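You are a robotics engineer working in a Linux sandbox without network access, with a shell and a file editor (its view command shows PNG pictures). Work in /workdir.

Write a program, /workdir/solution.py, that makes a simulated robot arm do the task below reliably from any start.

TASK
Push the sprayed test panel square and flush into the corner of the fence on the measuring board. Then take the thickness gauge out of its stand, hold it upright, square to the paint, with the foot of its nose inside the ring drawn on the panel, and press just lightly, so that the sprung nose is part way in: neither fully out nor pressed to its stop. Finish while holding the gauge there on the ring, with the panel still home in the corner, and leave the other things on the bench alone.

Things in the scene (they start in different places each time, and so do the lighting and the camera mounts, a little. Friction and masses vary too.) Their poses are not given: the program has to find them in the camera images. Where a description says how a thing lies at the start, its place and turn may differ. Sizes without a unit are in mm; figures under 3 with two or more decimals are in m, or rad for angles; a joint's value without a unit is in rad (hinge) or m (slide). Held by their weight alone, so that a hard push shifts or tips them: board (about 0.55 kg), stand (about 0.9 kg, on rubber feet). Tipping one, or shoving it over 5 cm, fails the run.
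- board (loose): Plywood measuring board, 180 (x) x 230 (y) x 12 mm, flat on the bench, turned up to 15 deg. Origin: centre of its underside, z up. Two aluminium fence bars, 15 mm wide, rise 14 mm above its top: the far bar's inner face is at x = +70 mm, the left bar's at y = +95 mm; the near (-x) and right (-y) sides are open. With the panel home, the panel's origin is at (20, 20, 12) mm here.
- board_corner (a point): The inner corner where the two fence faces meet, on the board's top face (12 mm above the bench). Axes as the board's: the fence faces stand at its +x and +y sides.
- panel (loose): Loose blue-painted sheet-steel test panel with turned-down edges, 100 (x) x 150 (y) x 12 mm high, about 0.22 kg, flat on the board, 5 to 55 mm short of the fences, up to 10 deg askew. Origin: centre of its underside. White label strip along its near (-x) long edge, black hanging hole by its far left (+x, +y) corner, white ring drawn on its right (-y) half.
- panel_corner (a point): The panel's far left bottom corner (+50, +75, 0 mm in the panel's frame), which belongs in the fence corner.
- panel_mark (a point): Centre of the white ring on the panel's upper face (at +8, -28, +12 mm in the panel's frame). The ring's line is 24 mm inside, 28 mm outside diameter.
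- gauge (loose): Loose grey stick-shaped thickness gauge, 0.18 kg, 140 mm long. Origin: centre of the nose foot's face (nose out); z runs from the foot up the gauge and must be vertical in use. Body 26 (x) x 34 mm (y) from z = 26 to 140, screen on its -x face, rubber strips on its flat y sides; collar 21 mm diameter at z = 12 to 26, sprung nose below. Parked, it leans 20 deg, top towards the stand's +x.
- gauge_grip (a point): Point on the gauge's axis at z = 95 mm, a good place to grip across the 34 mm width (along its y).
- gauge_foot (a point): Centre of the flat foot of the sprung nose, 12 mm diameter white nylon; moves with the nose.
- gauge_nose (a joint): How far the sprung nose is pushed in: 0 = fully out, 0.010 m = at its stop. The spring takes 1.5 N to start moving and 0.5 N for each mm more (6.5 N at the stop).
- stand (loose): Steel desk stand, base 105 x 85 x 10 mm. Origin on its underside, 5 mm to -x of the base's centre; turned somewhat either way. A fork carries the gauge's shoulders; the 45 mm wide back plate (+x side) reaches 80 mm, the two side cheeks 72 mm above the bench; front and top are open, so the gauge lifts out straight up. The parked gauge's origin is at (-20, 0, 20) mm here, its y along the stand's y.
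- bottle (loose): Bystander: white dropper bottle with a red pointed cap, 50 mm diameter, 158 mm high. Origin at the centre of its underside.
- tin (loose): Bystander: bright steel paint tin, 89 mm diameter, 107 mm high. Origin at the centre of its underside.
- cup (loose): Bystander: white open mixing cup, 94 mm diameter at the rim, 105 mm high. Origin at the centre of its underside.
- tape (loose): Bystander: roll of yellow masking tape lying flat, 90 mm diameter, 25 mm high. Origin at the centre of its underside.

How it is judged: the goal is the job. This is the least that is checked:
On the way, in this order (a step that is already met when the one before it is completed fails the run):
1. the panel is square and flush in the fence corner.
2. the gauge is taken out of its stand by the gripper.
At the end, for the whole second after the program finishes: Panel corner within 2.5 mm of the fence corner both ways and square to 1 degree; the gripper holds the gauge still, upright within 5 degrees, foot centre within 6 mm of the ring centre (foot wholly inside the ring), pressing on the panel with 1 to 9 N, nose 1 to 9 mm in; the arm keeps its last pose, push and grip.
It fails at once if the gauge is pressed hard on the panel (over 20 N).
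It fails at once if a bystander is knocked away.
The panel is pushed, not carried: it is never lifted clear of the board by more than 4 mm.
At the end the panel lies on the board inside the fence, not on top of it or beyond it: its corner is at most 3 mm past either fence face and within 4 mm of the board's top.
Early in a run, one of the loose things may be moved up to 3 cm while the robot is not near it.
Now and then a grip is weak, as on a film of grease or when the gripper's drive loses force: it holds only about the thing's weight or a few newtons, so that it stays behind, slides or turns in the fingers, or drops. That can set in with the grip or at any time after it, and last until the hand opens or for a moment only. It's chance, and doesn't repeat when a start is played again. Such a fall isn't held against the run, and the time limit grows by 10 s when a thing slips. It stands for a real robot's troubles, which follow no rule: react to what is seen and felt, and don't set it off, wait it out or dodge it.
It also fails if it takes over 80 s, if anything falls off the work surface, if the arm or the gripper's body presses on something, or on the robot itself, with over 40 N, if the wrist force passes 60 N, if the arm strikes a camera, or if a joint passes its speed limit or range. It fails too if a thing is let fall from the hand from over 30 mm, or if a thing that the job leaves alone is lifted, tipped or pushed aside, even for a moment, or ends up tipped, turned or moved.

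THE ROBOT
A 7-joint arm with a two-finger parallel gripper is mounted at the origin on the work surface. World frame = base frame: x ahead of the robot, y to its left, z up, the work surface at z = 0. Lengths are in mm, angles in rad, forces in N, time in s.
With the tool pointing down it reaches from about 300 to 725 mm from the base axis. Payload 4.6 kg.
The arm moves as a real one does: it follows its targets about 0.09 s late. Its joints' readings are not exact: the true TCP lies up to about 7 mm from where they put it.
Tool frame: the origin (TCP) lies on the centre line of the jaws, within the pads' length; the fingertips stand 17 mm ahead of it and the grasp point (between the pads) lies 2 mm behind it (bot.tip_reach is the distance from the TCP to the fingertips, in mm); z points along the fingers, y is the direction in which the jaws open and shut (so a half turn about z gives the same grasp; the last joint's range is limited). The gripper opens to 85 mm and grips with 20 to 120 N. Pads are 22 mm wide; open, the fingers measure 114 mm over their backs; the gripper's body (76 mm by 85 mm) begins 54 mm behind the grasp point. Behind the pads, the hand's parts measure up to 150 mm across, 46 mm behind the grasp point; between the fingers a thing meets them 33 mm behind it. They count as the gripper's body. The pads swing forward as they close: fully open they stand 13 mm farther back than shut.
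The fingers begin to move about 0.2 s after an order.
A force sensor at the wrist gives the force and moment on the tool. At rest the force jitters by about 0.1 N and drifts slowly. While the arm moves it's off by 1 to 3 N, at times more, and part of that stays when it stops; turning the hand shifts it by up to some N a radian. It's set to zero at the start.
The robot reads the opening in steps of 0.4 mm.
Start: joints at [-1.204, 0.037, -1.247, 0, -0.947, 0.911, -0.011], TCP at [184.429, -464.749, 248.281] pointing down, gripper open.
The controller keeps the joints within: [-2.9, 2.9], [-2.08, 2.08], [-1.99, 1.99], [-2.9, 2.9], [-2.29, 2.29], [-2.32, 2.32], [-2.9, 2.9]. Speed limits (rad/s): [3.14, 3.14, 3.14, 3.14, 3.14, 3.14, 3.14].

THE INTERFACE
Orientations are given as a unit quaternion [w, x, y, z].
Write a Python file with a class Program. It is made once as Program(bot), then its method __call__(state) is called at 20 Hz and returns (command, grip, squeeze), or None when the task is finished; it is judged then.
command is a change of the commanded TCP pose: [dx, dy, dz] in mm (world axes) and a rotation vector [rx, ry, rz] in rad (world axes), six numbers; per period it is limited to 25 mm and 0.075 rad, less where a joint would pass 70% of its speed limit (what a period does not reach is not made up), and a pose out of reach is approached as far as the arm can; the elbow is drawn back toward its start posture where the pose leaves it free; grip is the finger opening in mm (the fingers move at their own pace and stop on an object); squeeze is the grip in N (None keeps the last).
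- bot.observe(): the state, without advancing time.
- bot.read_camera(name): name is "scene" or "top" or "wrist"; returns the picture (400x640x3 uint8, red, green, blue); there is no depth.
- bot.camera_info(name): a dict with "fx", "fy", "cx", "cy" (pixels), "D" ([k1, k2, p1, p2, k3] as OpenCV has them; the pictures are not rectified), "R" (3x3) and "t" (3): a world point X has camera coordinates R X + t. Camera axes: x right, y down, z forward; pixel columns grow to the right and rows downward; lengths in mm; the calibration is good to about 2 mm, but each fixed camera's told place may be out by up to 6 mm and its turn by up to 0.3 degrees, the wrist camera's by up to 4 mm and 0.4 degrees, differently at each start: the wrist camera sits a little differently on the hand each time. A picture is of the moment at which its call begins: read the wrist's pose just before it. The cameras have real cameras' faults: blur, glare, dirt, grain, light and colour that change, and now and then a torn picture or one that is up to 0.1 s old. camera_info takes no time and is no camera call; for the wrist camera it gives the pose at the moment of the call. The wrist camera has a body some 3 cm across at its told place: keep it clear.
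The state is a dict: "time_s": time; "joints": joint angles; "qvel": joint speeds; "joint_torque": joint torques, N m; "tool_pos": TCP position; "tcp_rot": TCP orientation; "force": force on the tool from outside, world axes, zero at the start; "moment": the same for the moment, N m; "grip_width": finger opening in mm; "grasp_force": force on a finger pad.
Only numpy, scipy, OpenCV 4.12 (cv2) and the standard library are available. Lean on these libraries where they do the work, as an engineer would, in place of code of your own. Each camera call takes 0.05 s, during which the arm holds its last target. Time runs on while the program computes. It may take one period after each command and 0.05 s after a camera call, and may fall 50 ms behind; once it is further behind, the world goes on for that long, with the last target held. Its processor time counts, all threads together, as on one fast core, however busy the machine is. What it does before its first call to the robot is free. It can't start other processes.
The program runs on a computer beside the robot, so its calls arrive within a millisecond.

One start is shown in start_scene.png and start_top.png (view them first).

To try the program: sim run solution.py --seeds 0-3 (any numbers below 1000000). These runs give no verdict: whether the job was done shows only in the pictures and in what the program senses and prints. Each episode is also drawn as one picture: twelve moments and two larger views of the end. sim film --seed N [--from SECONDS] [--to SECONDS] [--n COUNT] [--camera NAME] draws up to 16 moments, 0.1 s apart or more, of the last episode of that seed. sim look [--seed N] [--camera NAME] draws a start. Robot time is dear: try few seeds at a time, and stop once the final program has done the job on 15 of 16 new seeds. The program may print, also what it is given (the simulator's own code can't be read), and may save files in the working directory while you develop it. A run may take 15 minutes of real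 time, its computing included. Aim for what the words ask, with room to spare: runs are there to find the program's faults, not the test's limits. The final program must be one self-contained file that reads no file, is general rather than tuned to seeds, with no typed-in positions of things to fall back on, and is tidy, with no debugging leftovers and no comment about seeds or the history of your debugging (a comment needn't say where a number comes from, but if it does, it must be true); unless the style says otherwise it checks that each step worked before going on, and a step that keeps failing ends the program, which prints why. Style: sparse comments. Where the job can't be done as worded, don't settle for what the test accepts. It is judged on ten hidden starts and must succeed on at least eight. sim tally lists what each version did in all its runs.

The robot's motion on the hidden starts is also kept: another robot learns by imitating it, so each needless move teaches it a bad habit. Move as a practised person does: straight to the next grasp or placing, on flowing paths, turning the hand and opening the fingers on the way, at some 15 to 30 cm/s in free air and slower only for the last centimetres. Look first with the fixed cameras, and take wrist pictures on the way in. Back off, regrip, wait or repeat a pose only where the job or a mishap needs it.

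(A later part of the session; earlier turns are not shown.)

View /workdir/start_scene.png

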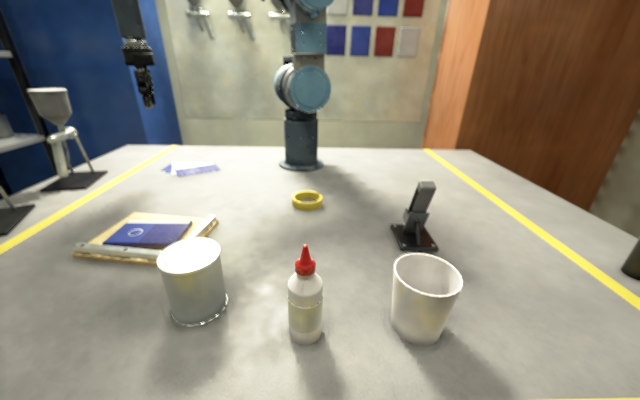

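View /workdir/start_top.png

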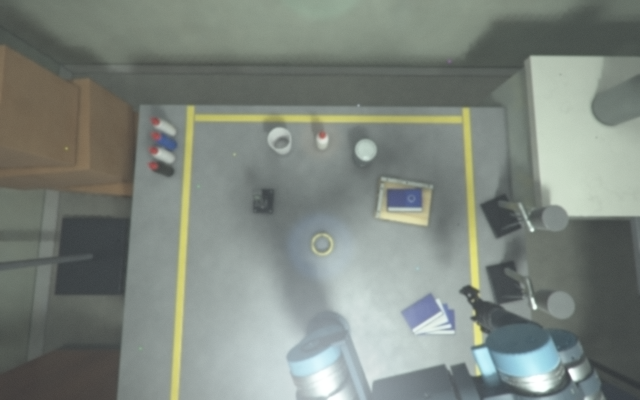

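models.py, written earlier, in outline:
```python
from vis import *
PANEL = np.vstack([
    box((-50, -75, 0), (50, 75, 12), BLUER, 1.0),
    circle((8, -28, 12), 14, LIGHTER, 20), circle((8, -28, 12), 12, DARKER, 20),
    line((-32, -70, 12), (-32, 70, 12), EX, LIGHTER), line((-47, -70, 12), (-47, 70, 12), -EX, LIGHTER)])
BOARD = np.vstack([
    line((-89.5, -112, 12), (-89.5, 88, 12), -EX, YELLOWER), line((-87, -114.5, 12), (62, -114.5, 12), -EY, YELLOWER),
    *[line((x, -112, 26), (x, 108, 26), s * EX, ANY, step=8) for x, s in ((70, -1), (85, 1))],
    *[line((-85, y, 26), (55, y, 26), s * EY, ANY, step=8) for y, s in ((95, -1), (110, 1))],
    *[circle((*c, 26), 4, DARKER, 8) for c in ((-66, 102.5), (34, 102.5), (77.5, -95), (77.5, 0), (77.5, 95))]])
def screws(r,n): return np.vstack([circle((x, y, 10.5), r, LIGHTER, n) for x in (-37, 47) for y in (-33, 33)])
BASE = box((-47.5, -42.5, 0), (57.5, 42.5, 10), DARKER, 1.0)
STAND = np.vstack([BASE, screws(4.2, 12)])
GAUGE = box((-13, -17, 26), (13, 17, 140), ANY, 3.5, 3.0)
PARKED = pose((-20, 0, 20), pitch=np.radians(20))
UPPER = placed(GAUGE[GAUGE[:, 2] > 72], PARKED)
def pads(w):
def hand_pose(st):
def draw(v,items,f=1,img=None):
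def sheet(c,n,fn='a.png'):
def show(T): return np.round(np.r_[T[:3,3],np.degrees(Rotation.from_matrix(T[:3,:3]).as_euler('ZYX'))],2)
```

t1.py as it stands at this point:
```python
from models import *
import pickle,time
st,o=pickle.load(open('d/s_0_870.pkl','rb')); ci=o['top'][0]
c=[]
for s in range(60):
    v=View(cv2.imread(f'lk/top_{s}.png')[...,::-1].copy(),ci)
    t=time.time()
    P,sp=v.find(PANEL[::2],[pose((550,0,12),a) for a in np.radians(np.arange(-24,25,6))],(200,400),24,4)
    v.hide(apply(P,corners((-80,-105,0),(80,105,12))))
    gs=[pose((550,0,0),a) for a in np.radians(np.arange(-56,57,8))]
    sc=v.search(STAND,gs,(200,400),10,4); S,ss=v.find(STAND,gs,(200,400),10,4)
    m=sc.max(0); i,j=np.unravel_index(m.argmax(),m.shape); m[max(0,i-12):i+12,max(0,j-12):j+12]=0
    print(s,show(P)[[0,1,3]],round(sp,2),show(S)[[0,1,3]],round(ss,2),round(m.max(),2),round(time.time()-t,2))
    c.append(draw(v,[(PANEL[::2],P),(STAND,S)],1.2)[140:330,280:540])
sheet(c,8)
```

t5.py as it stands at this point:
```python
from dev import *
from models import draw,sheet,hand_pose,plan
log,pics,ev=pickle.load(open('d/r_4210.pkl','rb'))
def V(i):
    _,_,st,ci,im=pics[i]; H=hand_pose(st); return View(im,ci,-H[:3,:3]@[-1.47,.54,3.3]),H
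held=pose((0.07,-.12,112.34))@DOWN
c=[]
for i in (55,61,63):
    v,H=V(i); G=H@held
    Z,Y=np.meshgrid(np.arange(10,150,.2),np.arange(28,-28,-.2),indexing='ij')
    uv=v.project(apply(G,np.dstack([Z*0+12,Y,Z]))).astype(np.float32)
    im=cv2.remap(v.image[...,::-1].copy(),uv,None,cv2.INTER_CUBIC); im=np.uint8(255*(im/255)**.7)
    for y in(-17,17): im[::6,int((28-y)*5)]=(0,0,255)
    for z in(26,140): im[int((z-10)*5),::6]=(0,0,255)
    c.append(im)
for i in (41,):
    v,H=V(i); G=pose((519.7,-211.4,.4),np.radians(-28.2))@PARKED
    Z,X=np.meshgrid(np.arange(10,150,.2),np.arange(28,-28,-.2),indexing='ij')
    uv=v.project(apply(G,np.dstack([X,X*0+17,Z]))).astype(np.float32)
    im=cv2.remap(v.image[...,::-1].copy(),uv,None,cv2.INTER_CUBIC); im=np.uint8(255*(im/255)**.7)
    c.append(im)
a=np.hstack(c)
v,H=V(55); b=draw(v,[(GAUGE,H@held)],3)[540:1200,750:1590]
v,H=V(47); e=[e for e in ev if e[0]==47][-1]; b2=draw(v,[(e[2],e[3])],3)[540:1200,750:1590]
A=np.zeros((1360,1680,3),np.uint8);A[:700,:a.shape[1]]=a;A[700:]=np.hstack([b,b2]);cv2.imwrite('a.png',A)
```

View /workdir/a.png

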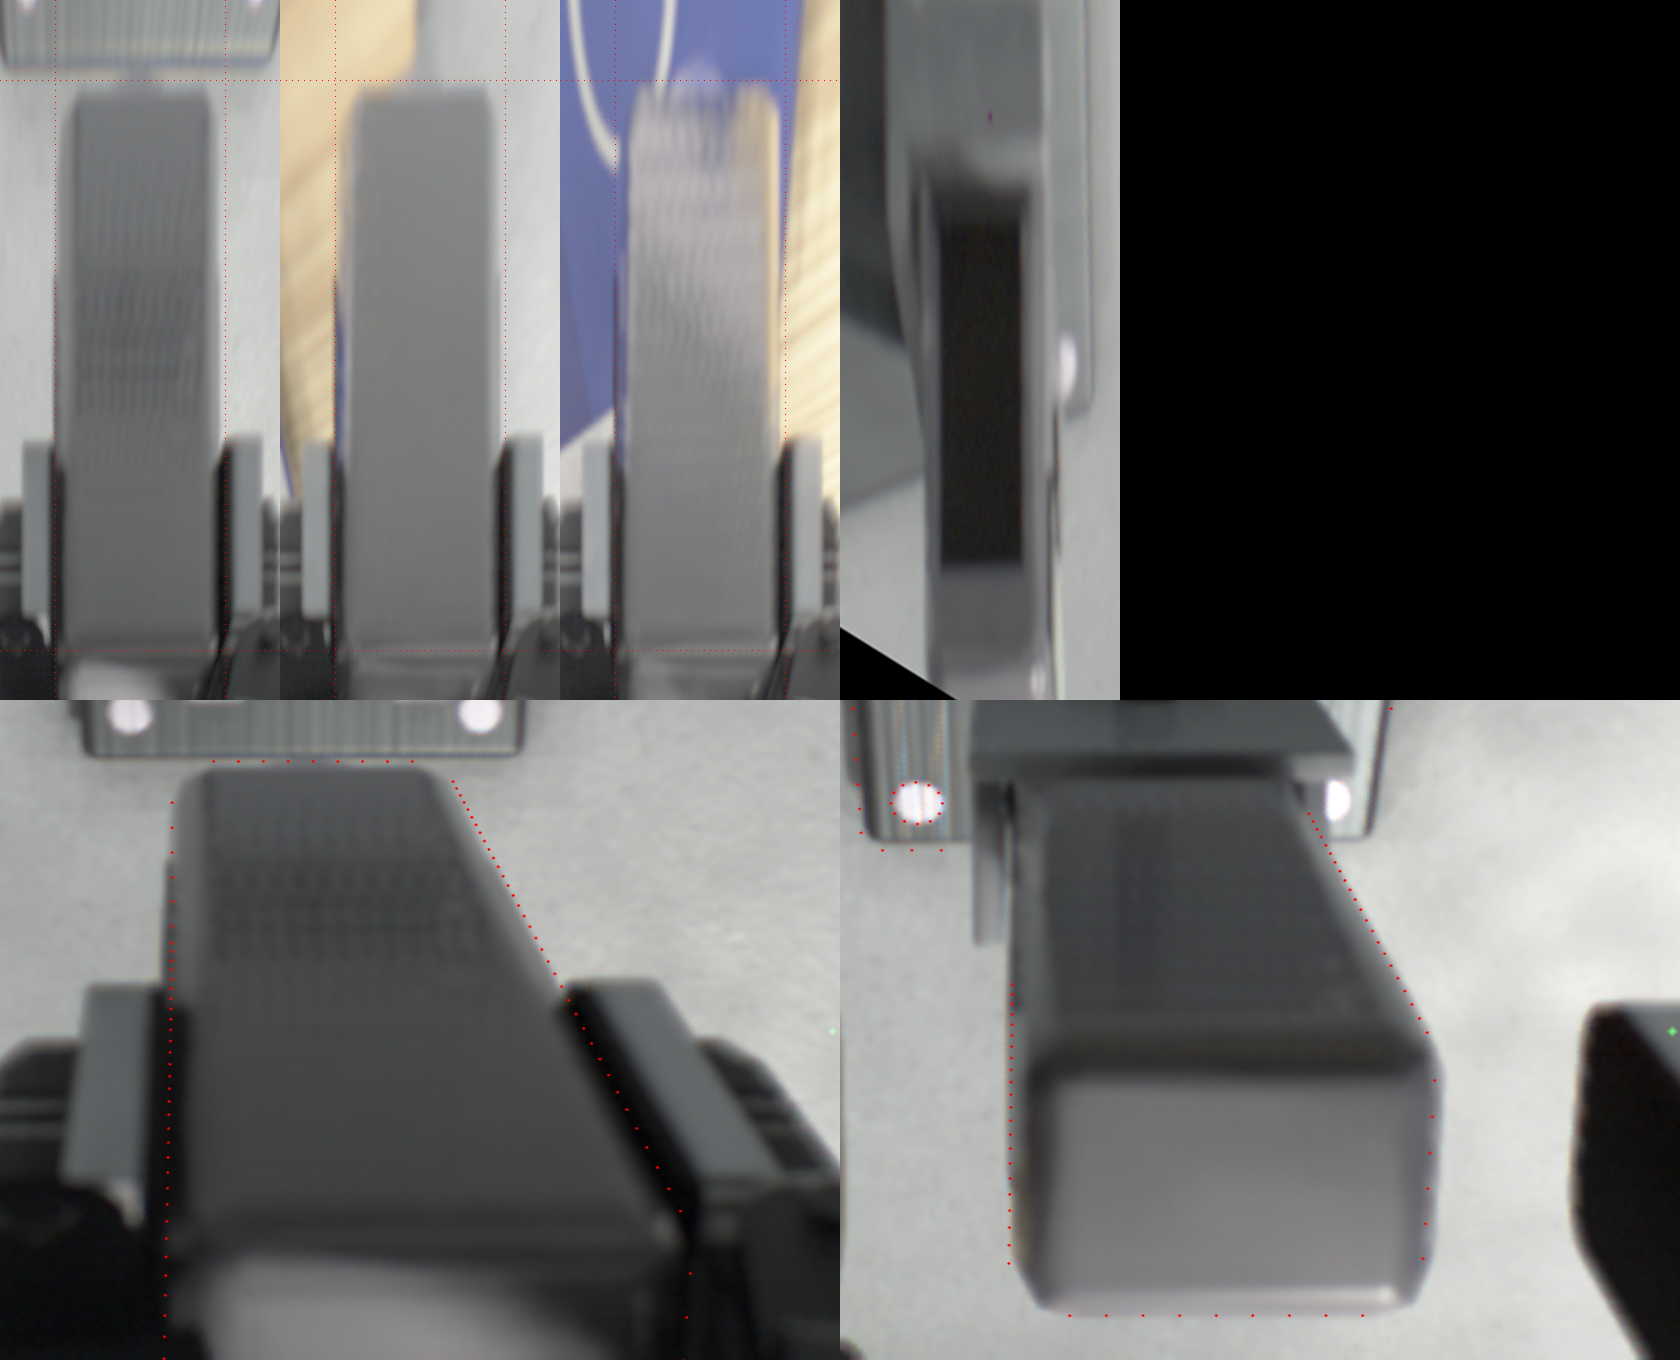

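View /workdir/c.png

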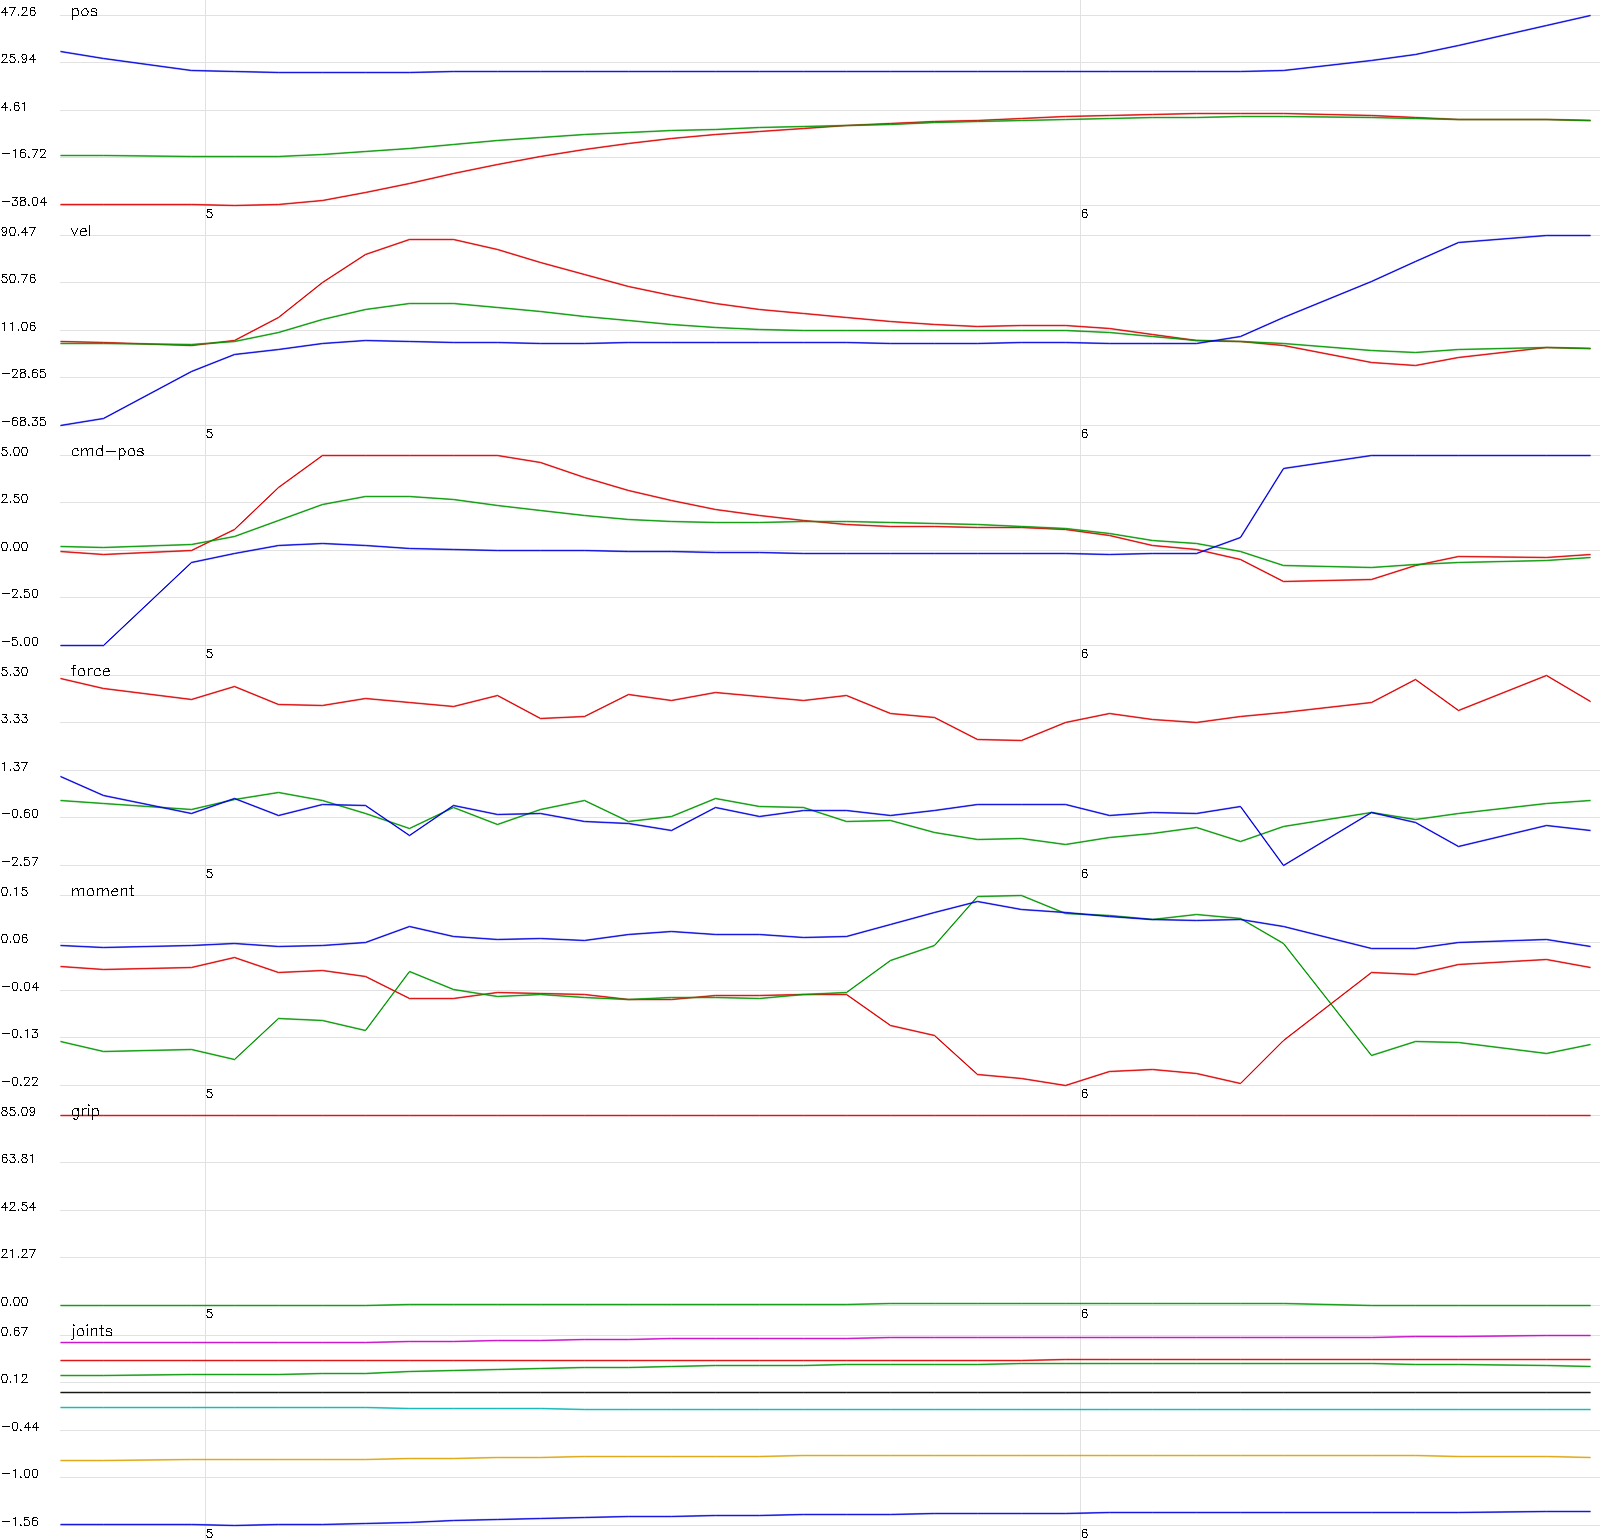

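```bash
cd /workdir; cat > t6.py <<'E'
from dev import *
st,o=pickle.load(open('d/s_0_870.pkl','rb')); ci=o['top'][0]
TAPE=np.vstack([circle((0,0,25),46,YELLOWER,24),circle((0,0,25),31,BLUER,18)])
WOOD=np.vstack([line((-90,-112,12),(-90,88,12),-EX,YELLOWER),line((-87,-115,12),(62,-115,12),-EY,YELLOWER),line((-87,95,12),(62,95,12),EY,YELLOWER),line((70,-112,12),(70,88,12),EX,YELLOWER)])
R=[]
for s in range(60):
    top=View(cv2.imread(f'lk/top_{s}.png')[...,::-1].copy(),ci); middle=pose((540,0,0))
    paint,sc=top.find(PAINT,turned(middle@pose((0,0,12)),range(-28,29,7)),(200,400),24,4)
    paint=top.fit(PAINT,paint,(10,10,0.01,1e-5,1e-5,0.1),(3,2))[0]
    ways=[T@pose((-9,0,0)) for T in turned(paint,(0,180))]
    marks=(circle(RING,13,ANY,16)[:,:3],line((-40,-65,12),(-40,65,12),EX,ANY)[:,:3])
    w=[[top.whiteness(apply(T,m)) for m in marks] for T in ways]; P=ways[np.argmax(np.sum(w,1))]
    B,sb=top.find(WOOD,turned(paint@pose((0,10,-12)),range(-12,13,3)),(50,50),12,3)
    B=top.fit(WOOD,B,(10,10,0.01,1e-5,1e-5,0.1),(3,2))[0]
    T,stp=top.find(TAPE,[pose((500,0,0))],(260,400),25,4)
    t=between(B,T)[:2,3]; gap=np.linalg.norm(np.maximum(abs(t)-(90,115),0))-45
    seat=show(between(B,P))[[0,1,3]]
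    print(s,round(sc,2),np.subtract(*w).round(0),seat,round(sb,2),'tape',T[:2,3],round(stp,2),t.round(0),round(gap))
E
python3 t6.py
```

```text
0 0.79 [ 9. 52.] [ 2.32 -2.01  6.79] 0.61 tape [404. -24.] 0.96 [ -87. -229.] 69
1 0.79 [25. 26.] [-17.76  -3.08  -1.53] 0.87 tape [368. -24.] 0.96 [-245.  202.] 132
2 0.83 [22. 21.] [-5.41 -9.5  -0.58] 0.84 tape [356.  16.] 0.92 [-188. -166.] 66
3 0.83 [31. 57.] [-14.81  -9.8   -2.69] 0.82 tape [392. -48.] 0.95 [-260.  135.] 126
4 0.82 [17. 62.] [-7.65 -1.55 -2.02] 0.92 tape [388. -12.] 0.94 [ -75. -275.] 115
5 0.8 [25. 52.] [ 2.39 -4.86 -3.17] 0.82 tape [384.  -8.] 0.96 [-251.  166.] 124
6 0.84 [25. 48.] [-15.25 -23.32  -9.38] 0.8 tape [348.  40.] 0.87 [-163. -272.] 128
7 0.84 [22. 48.] [ -8.8  -14.02  -3.62] 0.85 tape [352. -40.] 0.96 [-223.   28.] 88
8 0.82 [11. 17.] [ -8.12 -19.11  -5.73] 0.73 tape [380.  -8.] 0.93 [-196. -234.] 114
9 0.83 [33. 42.] [ -9.65  -8.54 -11.84] 0.74 tape [388.  28.] 0.93 [-145.  185.] 44
10 0.81 [-36. -50.] [   0.21  -19.34 -174.67] 0.85 tape [384.  36.] 0.97 [-195. -194.] 87
11 0.81 [47. 56.] [ -6.09 -13.2    1.99] 0.58 tape [328. -52.] 0.81 [ -78. -191.] 31
12 0.83 [33. 30.] [ -2.41 -16.66  -4.3 ] 0.88 tape [344.  60.] 0.97 [-241.  295.] 190
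13 0.83 [17. 28.] [ -0.23 -13.53  -7.25] 0.68 tape [364.  16.] 0.9 [-209.  105.] 74
14 0.8 [22. 43.] [-7.39 -2.66  3.66] 0.86 tape [364.  12.] 0.95 [-116.  284.] 126
15 0.83 [28. 63.] [-0.3  -4.04  1.09] 0.86 tape [364.  24.] 0.96 [-184. -212.] 90
16 0.85 [35. 48.] [ -2.06 -13.69  -7.98] 0.83 tape [308.  36.] 0.94 [-316.  276.] 232
17 0.86 [29. 51.] [-18.56 -17.34  -8.17] 0.89 tape [384.  20.] 0.97 [-109. -261.] 102
18 0.82 [45. 57.] [-16.67 -10.78   8.42] 0.88 tape [352. -12.] 0.84 [-234.  253.] 154
19 0.85 [-17. -26.] [   4.64   -2.06 -178.63] 0.85 tape [308.  20.] 0.96 [-186.   61.] 51
20 0.8 [22. 23.] [-25.98  -5.72  -3.03] 0.79 tape [380. -12.] 0.96 [-218.  242.] 135
21 0.84 [22. 41.] [ -4.32 -19.1    7.93] 0.78 tape [376.  -4.] 0.95 [-209. -161.] 82
22 0.86 [-29. -24.] [-13.56 -10.96 177.93] 0.8 tape [388.   8.] 0.92 [-203.  328.] 196
23 0.81 [19. 27.] [ -8.51 -13.71 -10.62] 0.89 tape [388.  12.] 0.94 [ -81. -212.] 52
24 0.83 [19. 24.] [-7.19 -5.2  -7.73] 0.86 tape [360. -32.] 0.94 [-143.  220.] 73
25 0.81 [22. 45.] [-12.15  -4.06  -2.54] 0.86 tape [368.  -8.] 0.94 [ -87. -222.] 62
26 0.81 [16. 40.] [-15.56 -10.61   9.46] 0.85 tape [364.  24.] 0.89 [-226.  -89.] 91
27 0.81 [-31. -78.] [  -3.45    1.78 -178.05] 0.59 tape [332.  16.] 0.96 [-171.   60.] 36
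28 0.79 [14. 26.] [ -2.78 -15.08   2.91] 0.8 tape [396.  32.] 0.94 [ -28. -235.] 75
29 0.84 [24. 16.] [-12.86  -2.53   8.55] 0.71 tape [392. -36.] 0.95 [-188. -178.] 71
30 0.8 [21. 46.] [ -6.73 -16.57   7.66] 0.89 tape [344. -28.] 0.96 [-264. -167.] 137
31 0.8 [29. 62.] [-13.4  -10.03  -0.36] 0.79 tape [388.  32.] 0.89 [-212.  277.] 158
32 0.82 [ 9. 21.] [ -9.39 -13.22   1.46] 0.65 tape [348. -24.] 0.9 [-169.   23.] 34
33 0.84 [26. 48.] [ -4.1  -15.71  -6.82] 0.88 tape [368.  12.] 0.96 [-297.  117.] 162
34 0.77 [24. 41.] [ 1.2  -0.35  1.43] 0.66 tape [360.  48.] 0.95 [-101. -196.] 37
35 0.8 [20. 70.] [ 2.1  -0.88  9.72] 0.8 tape [332.  12.] 0.93 [-133.  187.] 39
36 0.83 [25. 47.] [-13.78 -14.66   2.  ] 0.83 tape [324.  72.] 0.96 [-172.  -80.] 37
37 0.84 [41. 52.] [-16.6    0.89  -4.92] 0.79 tape [388.  32.] 0.96 [-203.  334.] 202
38 0.82 [30. 32.] [ -8.21 -18.27   2.74] 0.84 tape [364. -12.] 0.96 [-211. -107.] 76
39 0.81 [13. 11.] [-5.35 -1.67 -4.78] 0.74 tape [324. -40.] 0.96 [-166.   48.] 31
40 0.83 [26. 51.] [ -4.71 -15.82   1.02] 0.9 tape [328.  32.] 0.97 [-200.  151.] 71
41 0.82 [21. 18.] [-5.04 -4.15 -3.73] 0.78 tape [428. -36.] 0.95 [-172. -173.] 55
42 0.82 [-17. -38.] [  -9.58  -15.97 -171.04] 0.82 tape [396.  20.] 0.94 [-118. -261.] 103
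43 0.84 [29. 50.] [-8.7   2.67 -4.27] 0.86 tape [404. -24.] 0.97 [-124. -213.] 59
44 0.79 [18. 28.] [-6.15 -0.01  9.71] 0.86 tape [380. -16.] 0.94 [-184. -220.] 96
45 0.84 [-29. -16.] [ -8.91  -8.28 176.21] 0.85 tape [372.  12.] 0.96 [-169. -279.] 137
46 0.77 [16. 33.] [-2.3  -1.15  6.45] 0.73 tape [372.  -8.] 0.86 [-269. -159.] 140
47 0.81 [11. 14.] [-13.89  -4.38   0.33] 0.82 tape [392.  -4.] 0.91 [ -46. -258.] 98
48 0.85 [24. 27.] [-13.06 -18.42  -0.43] 0.77 tape [360. -32.] 0.94 [-149. -181.] 43
49 0.8 [29. 29.] [-16.87 -16.01   1.53] 0.85 tape [352. -36.] 0.96 [-153. -313.] 163
50 0.79 [18. 35.] [ 4.31 -0.63 -0.74] 0.73 tape [376.  -4.] 0.92 [-254. -146.] 122
51 0.83 [21. 33.] [-8.72 -1.15 -5.6 ] 0.78 tape [332.  36.] 0.96 [-285.  139.] 151
52 0.83 [24. 39.] [ 1.59 -0.41 -9.47] 0.8 tape [336.  56.] 0.96 [-200.   48.] 65
53 0.82 [26. 66.] [ -2.93 -11.16   2.22] 0.92 tape [376.  36.] 0.97 [-189.  245.] 118
54 0.83 [47. 90.] [ 0.05 -7.29 -6.66] 0.81 tape [396. -20.] 0.85 [-107.  215.] 57
55 0.81 [23. 50.] [ -9.   -13.19  -7.  ] 0.88 tape [368.  16.] 0.96 [-297.   60.] 162
56 0.84 [37. 23.] [-10.33 -22.59   6.1 ] 0.84 tape [404.   4.] 0.95 [-148. -237.] 90
57 0.84 [17. 28.] [-11.83 -19.2    7.53] 0.81 tape [356. -24.] 0.95 [-135. -248.] 96
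58 0.83 [25. 38.] [ 0.3  -8.54  9.43] 0.79 tape [320.  16.] 0.8 [-268.  110.] 133
59 0.83 [19. 49.] [ 2.21 -9.72 -7.81] 0.74 tape [368.  44.] 0.94 [-168.  284.] 141
```

```bash
cd /workdir; cat > t7.py <<'E'
from dev import *
from models import draw,sheet,hand_pose,plan
log,pics,ev=pickle.load(open('d/r_4210.pkl','rb'))
def V(i):
    _,_,st,ci,im=pics[i]; H=hand_pose(st); return View(im,ci,-H[:3,:3]@[-1.47,.54,3.3]),H
def report(v,M,T,tag):
    p,n,sc,off,w=v.edges(M,T,5); l=apply(np.linalg.inv(T),p); nl=n@T[:3,:3]; out={}
    for a,b,o,ww in zip(l,nl,off,w):
        if ww>.3: out.setdefault(tag(a,b),[]).append(o)
    print({k:(round(float(np.median(x)),2),len(x)) for k,x in sorted(out.items())})
def ptag(a,b):
    if np.hypot(a[0]-8,a[1]+28)<16: return 'ring%d'%round(np.hypot(a[0]-8,a[1]+28))
    return 'x%d'%round(a[0]) if abs(b[0])>abs(b[1]) else 'y%d'%round(a[1])
for i in (23,24,25,26,27,28,29,30,31):
    v,H=V(i); e=[e for e in ev if e[0]==i and e[1]=='PANEL'][-1]; report(v,PANEL,e[3],ptag)
held=pose((0.07,-.12,112.34))@DOWN
def gtag(a,b): return ('bottom' if a[2]<30 and abs(b[1])<.5 else ('L' if b[1]>0 else 'R')+('lo' if a[2]<52 else 'mid' if a[2]<95 else 'hi'))
for i in range(53,70,2):
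    v,H=V(i); report(v,box((-13,-16,26),(13,16,140),ANY,4,2.),H@held,gtag)
for i in (23,33,34,62,64,66,69):
    v,H=V(i); e=[e for e in ev if e[0]==i and e[1]=='BOARD'][-1]; B=v.fit(BOARD,e[3],RESTING,(4,3))[0]; print(show(B),end=' '); report(v,BOARD,B,lambda a,b:'x%d'%round(a[0]) if abs(b[0])>abs(b[1]) and round(a[0]) in(-90,-89,70,85) else 'y%d'%round(a[1]) if round(a[1]) in (-114,-115,95,110) else 's')
v,H=V(69); cv2.imwrite('a.png',plan(v,B,100,120,26,.2))
E
python3 t7.py
```

View /workdir/a.png

```text
{'ring12': (-0.14, 20), 'ring14': (0.26, 20), 'x-32': (-0.19, 24), 'x-47': (-0.14, 27), 'x-50': (0.05, 29), 'x50': (0.02, 9), 'y-75': (-0.02, 20)}
{'ring12': (-0.13, 20), 'ring14': (0.25, 20), 'x-32': (-0.23, 24), 'x-47': (-0.13, 27), 'x-50': (0.06, 29), 'x50': (-0.0, 9), 'y-75': (-0.03, 20)}
{'ring12': (-0.08, 20), 'ring14': (0.26, 20), 'x-32': (-0.26, 24), 'x-47': (-0.1, 27), 'x-50': (0.05, 27), 'x50': (0.01, 8), 'y-75': (-0.0, 20)}
{'ring12': (-0.06, 20), 'ring14': (0.27, 20), 'x-32': (-0.29, 24), 'x-47': (-0.07, 24), 'x-50': (0.04, 25), 'x50': (0.0, 5), 'y-75': (-0.0, 18)}
{'ring12': (-0.09, 20), 'ring14': (0.31, 20), 'x-32': (-0.31, 23), 'x-47': (-0.05, 21), 'x-50': (0.04, 21), 'x50': (0.74, 3), 'y-75': (0.0, 14)}
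{'ring12': (-0.07, 20), 'ring14': (0.33, 20), 'x-32': (-0.21, 23), 'x-47': (-0.1, 18), 'x-50': (0.0, 17), 'x50': (0.08, 4), 'y-75': (-0.08, 10)}
{'ring12': (-0.05, 20), 'ring14': (0.36, 20), 'x-32': (-0.32, 25), 'x-47': (-0.06, 22), 'x-50': (0.03, 22), 'x50': (0.07, 5), 'y-75': (-0.3, 15)}
{'ring12': (-0.06, 20), 'ring14': (0.31, 20), 'x-32': (-0.29, 23), 'x-47': (-0.08, 25), 'x-50': (0.05, 21), 'x50': (-0.02, 8), 'y-75': (-0.05, 17)}
{'ring12': (-0.09, 20), 'ring14': (0.34, 20), 'x-32': (-0.22, 25), 'x-47': (-0.11, 28), 'x-50': (0.04, 29), 'x50': (-0.01, 9), 'y-75': (-0.15, 20)}
{'Lhi': (0.47, 10), 'Llo': (0.54, 20), 'Lmid': (-0.76, 22), 'Rhi': (-0.19, 20), 'Rlo': (0.36, 11), 'Rmid': (0.75, 22), 'bottom': (-0.11, 12)}
{'Lhi': (0.44, 12), 'Llo': (0.53, 20), 'Lmid': (-0.77, 21), 'Rhi': (-0.06, 22), 'Rlo': (0.38, 11), 'Rmid': (0.81, 21), 'bottom': (-0.77, 12)}
{'Lhi': (0.52, 11), 'Llo': (0.39, 20), 'Lmid': (-0.69, 21), 'Rhi': (0.24, 23), 'Rlo': (0.44, 11), 'Rmid': (0.85, 21), 'bottom': (-0.52, 12)}
{'Lhi': (0.41, 8), 'Llo': (0.42, 20), 'Lmid': (-0.68, 21), 'Rhi': (0.1, 22), 'Rlo': (0.37, 11), 'Rmid': (0.56, 22), 'bottom': (-0.49, 12)}
{'Lhi': (0.75, 6), 'Llo': (-0.22, 20), 'Lmid': (-0.76, 21), 'Rhi': (-0.06, 24), 'Rlo': (0.22, 11), 'Rmid': (0.93, 21), 'bottom': (-0.49, 12)}
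{'Lhi': (0.63, 9), 'Llo': (-1.0, 20), 'Lmid': (-0.82, 21), 'Rhi': (-0.02, 23), 'Rlo': (0.72, 11), 'Rmid': (0.48, 22), 'bottom': (-0.07, 12)}
{'Lhi': (0.62, 7), 'Llo': (-0.07, 20), 'Lmid': (-0.88, 21), 'Rhi': (-0.31, 23), 'Rlo': (-1.07, 11), 'Rmid': (0.76, 21), 'bottom': (-0.7, 12)}
{'Lhi': (0.7, 7), 'Llo': (-1.68, 20), 'Lmid': (-0.87, 22), 'Rhi': (-0.32, 24), 'Rlo': (-1.05, 11), 'Rmid': (0.76, 21), 'bottom': (-0.64, 12)}
{'Lhi': (0.32, 9), 'Llo': (-1.73, 20), 'Lmid': (-0.9, 21), 'Rhi': (-0.31, 24), 'Rlo': (-0.98, 11), 'Rmid': (0.76, 21), 'bottom': (-0.46, 12)}
[536.73 246.21   1.28 -11.72   0.22  -0.36] {'x-89': (0.01, 32), 'x-90': (0.02, 7), 'x70': (0.02, 4), 'y-114': (0.01, 22), 'y-115': (-0.03, 7)}
[540.31 248.7    3.36 -12.19  -0.82   0.97] {'s': (-0.18, 16), 'x-89': (-0.0, 2), 'x-90': (0.06, 38), 'x70': (0.02, 14), 'x85': (-0.02, 12), 'y-114': (-0.04, 10), 'y-115': (0.01, 20), 'y110': (0.04, 3), 'y95': (0.07, 7)}
[540.13 248.18   2.59 -12.01  -0.55   0.56] {'s': (-0.28, 16), 'x-89': (0.05, 36), 'x-90': (0.11, 4), 'x70': (-0.1, 13), 'x85': (0.09, 11), 'y-114': (-0.51, 18), 'y-115': (-0.48, 12), 'y110': (-0.03, 4), 'y95': (0.17, 7)}
[540.77 246.12   1.58 -12.04  -0.65   0.46] {'s': (-0.41, 24), 'x70': (0.04, 28), 'x85': (0.04, 28), 'y-114': (0.33, 4), 'y-115': (0.49, 19), 'y110': (-0.02, 14), 'y95': (0.21, 13)}
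[540.48 246.73   2.88 -12.05  -0.12   0.47] {'s': (-0.06, 24), 'x-89': (-1.06, 2), 'x-90': (0.1, 3), 'x70': (0.03, 28), 'x85': (0.03, 27), 'y-114': (-0.01, 30), 'y110': (-0.07, 11), 'y95': (-0.07, 14)}
[540.38 246.42   2.58 -12.1   -0.44   0.52] {'s': (-0.09, 24), 'x-89': (-0.36, 1), 'x-90': (-1.03, 1), 'x70': (0.04, 28), 'x85': (0.04, 25), 'y-114': (0.01, 29), 'y110': (-0.09, 10), 'y95': (-0.07, 9)}
[540.15 246.7    2.81 -12.05  -0.4    0.46] {'s': (-0.09, 24), 'x-89': (2.41, 1), 'x70': (-0.01, 28), 'x85': (-0.01, 28), 'y-115': (-0.0, 29), 'y110': (-0.11, 9), 'y95': (-0.11, 9)}
```

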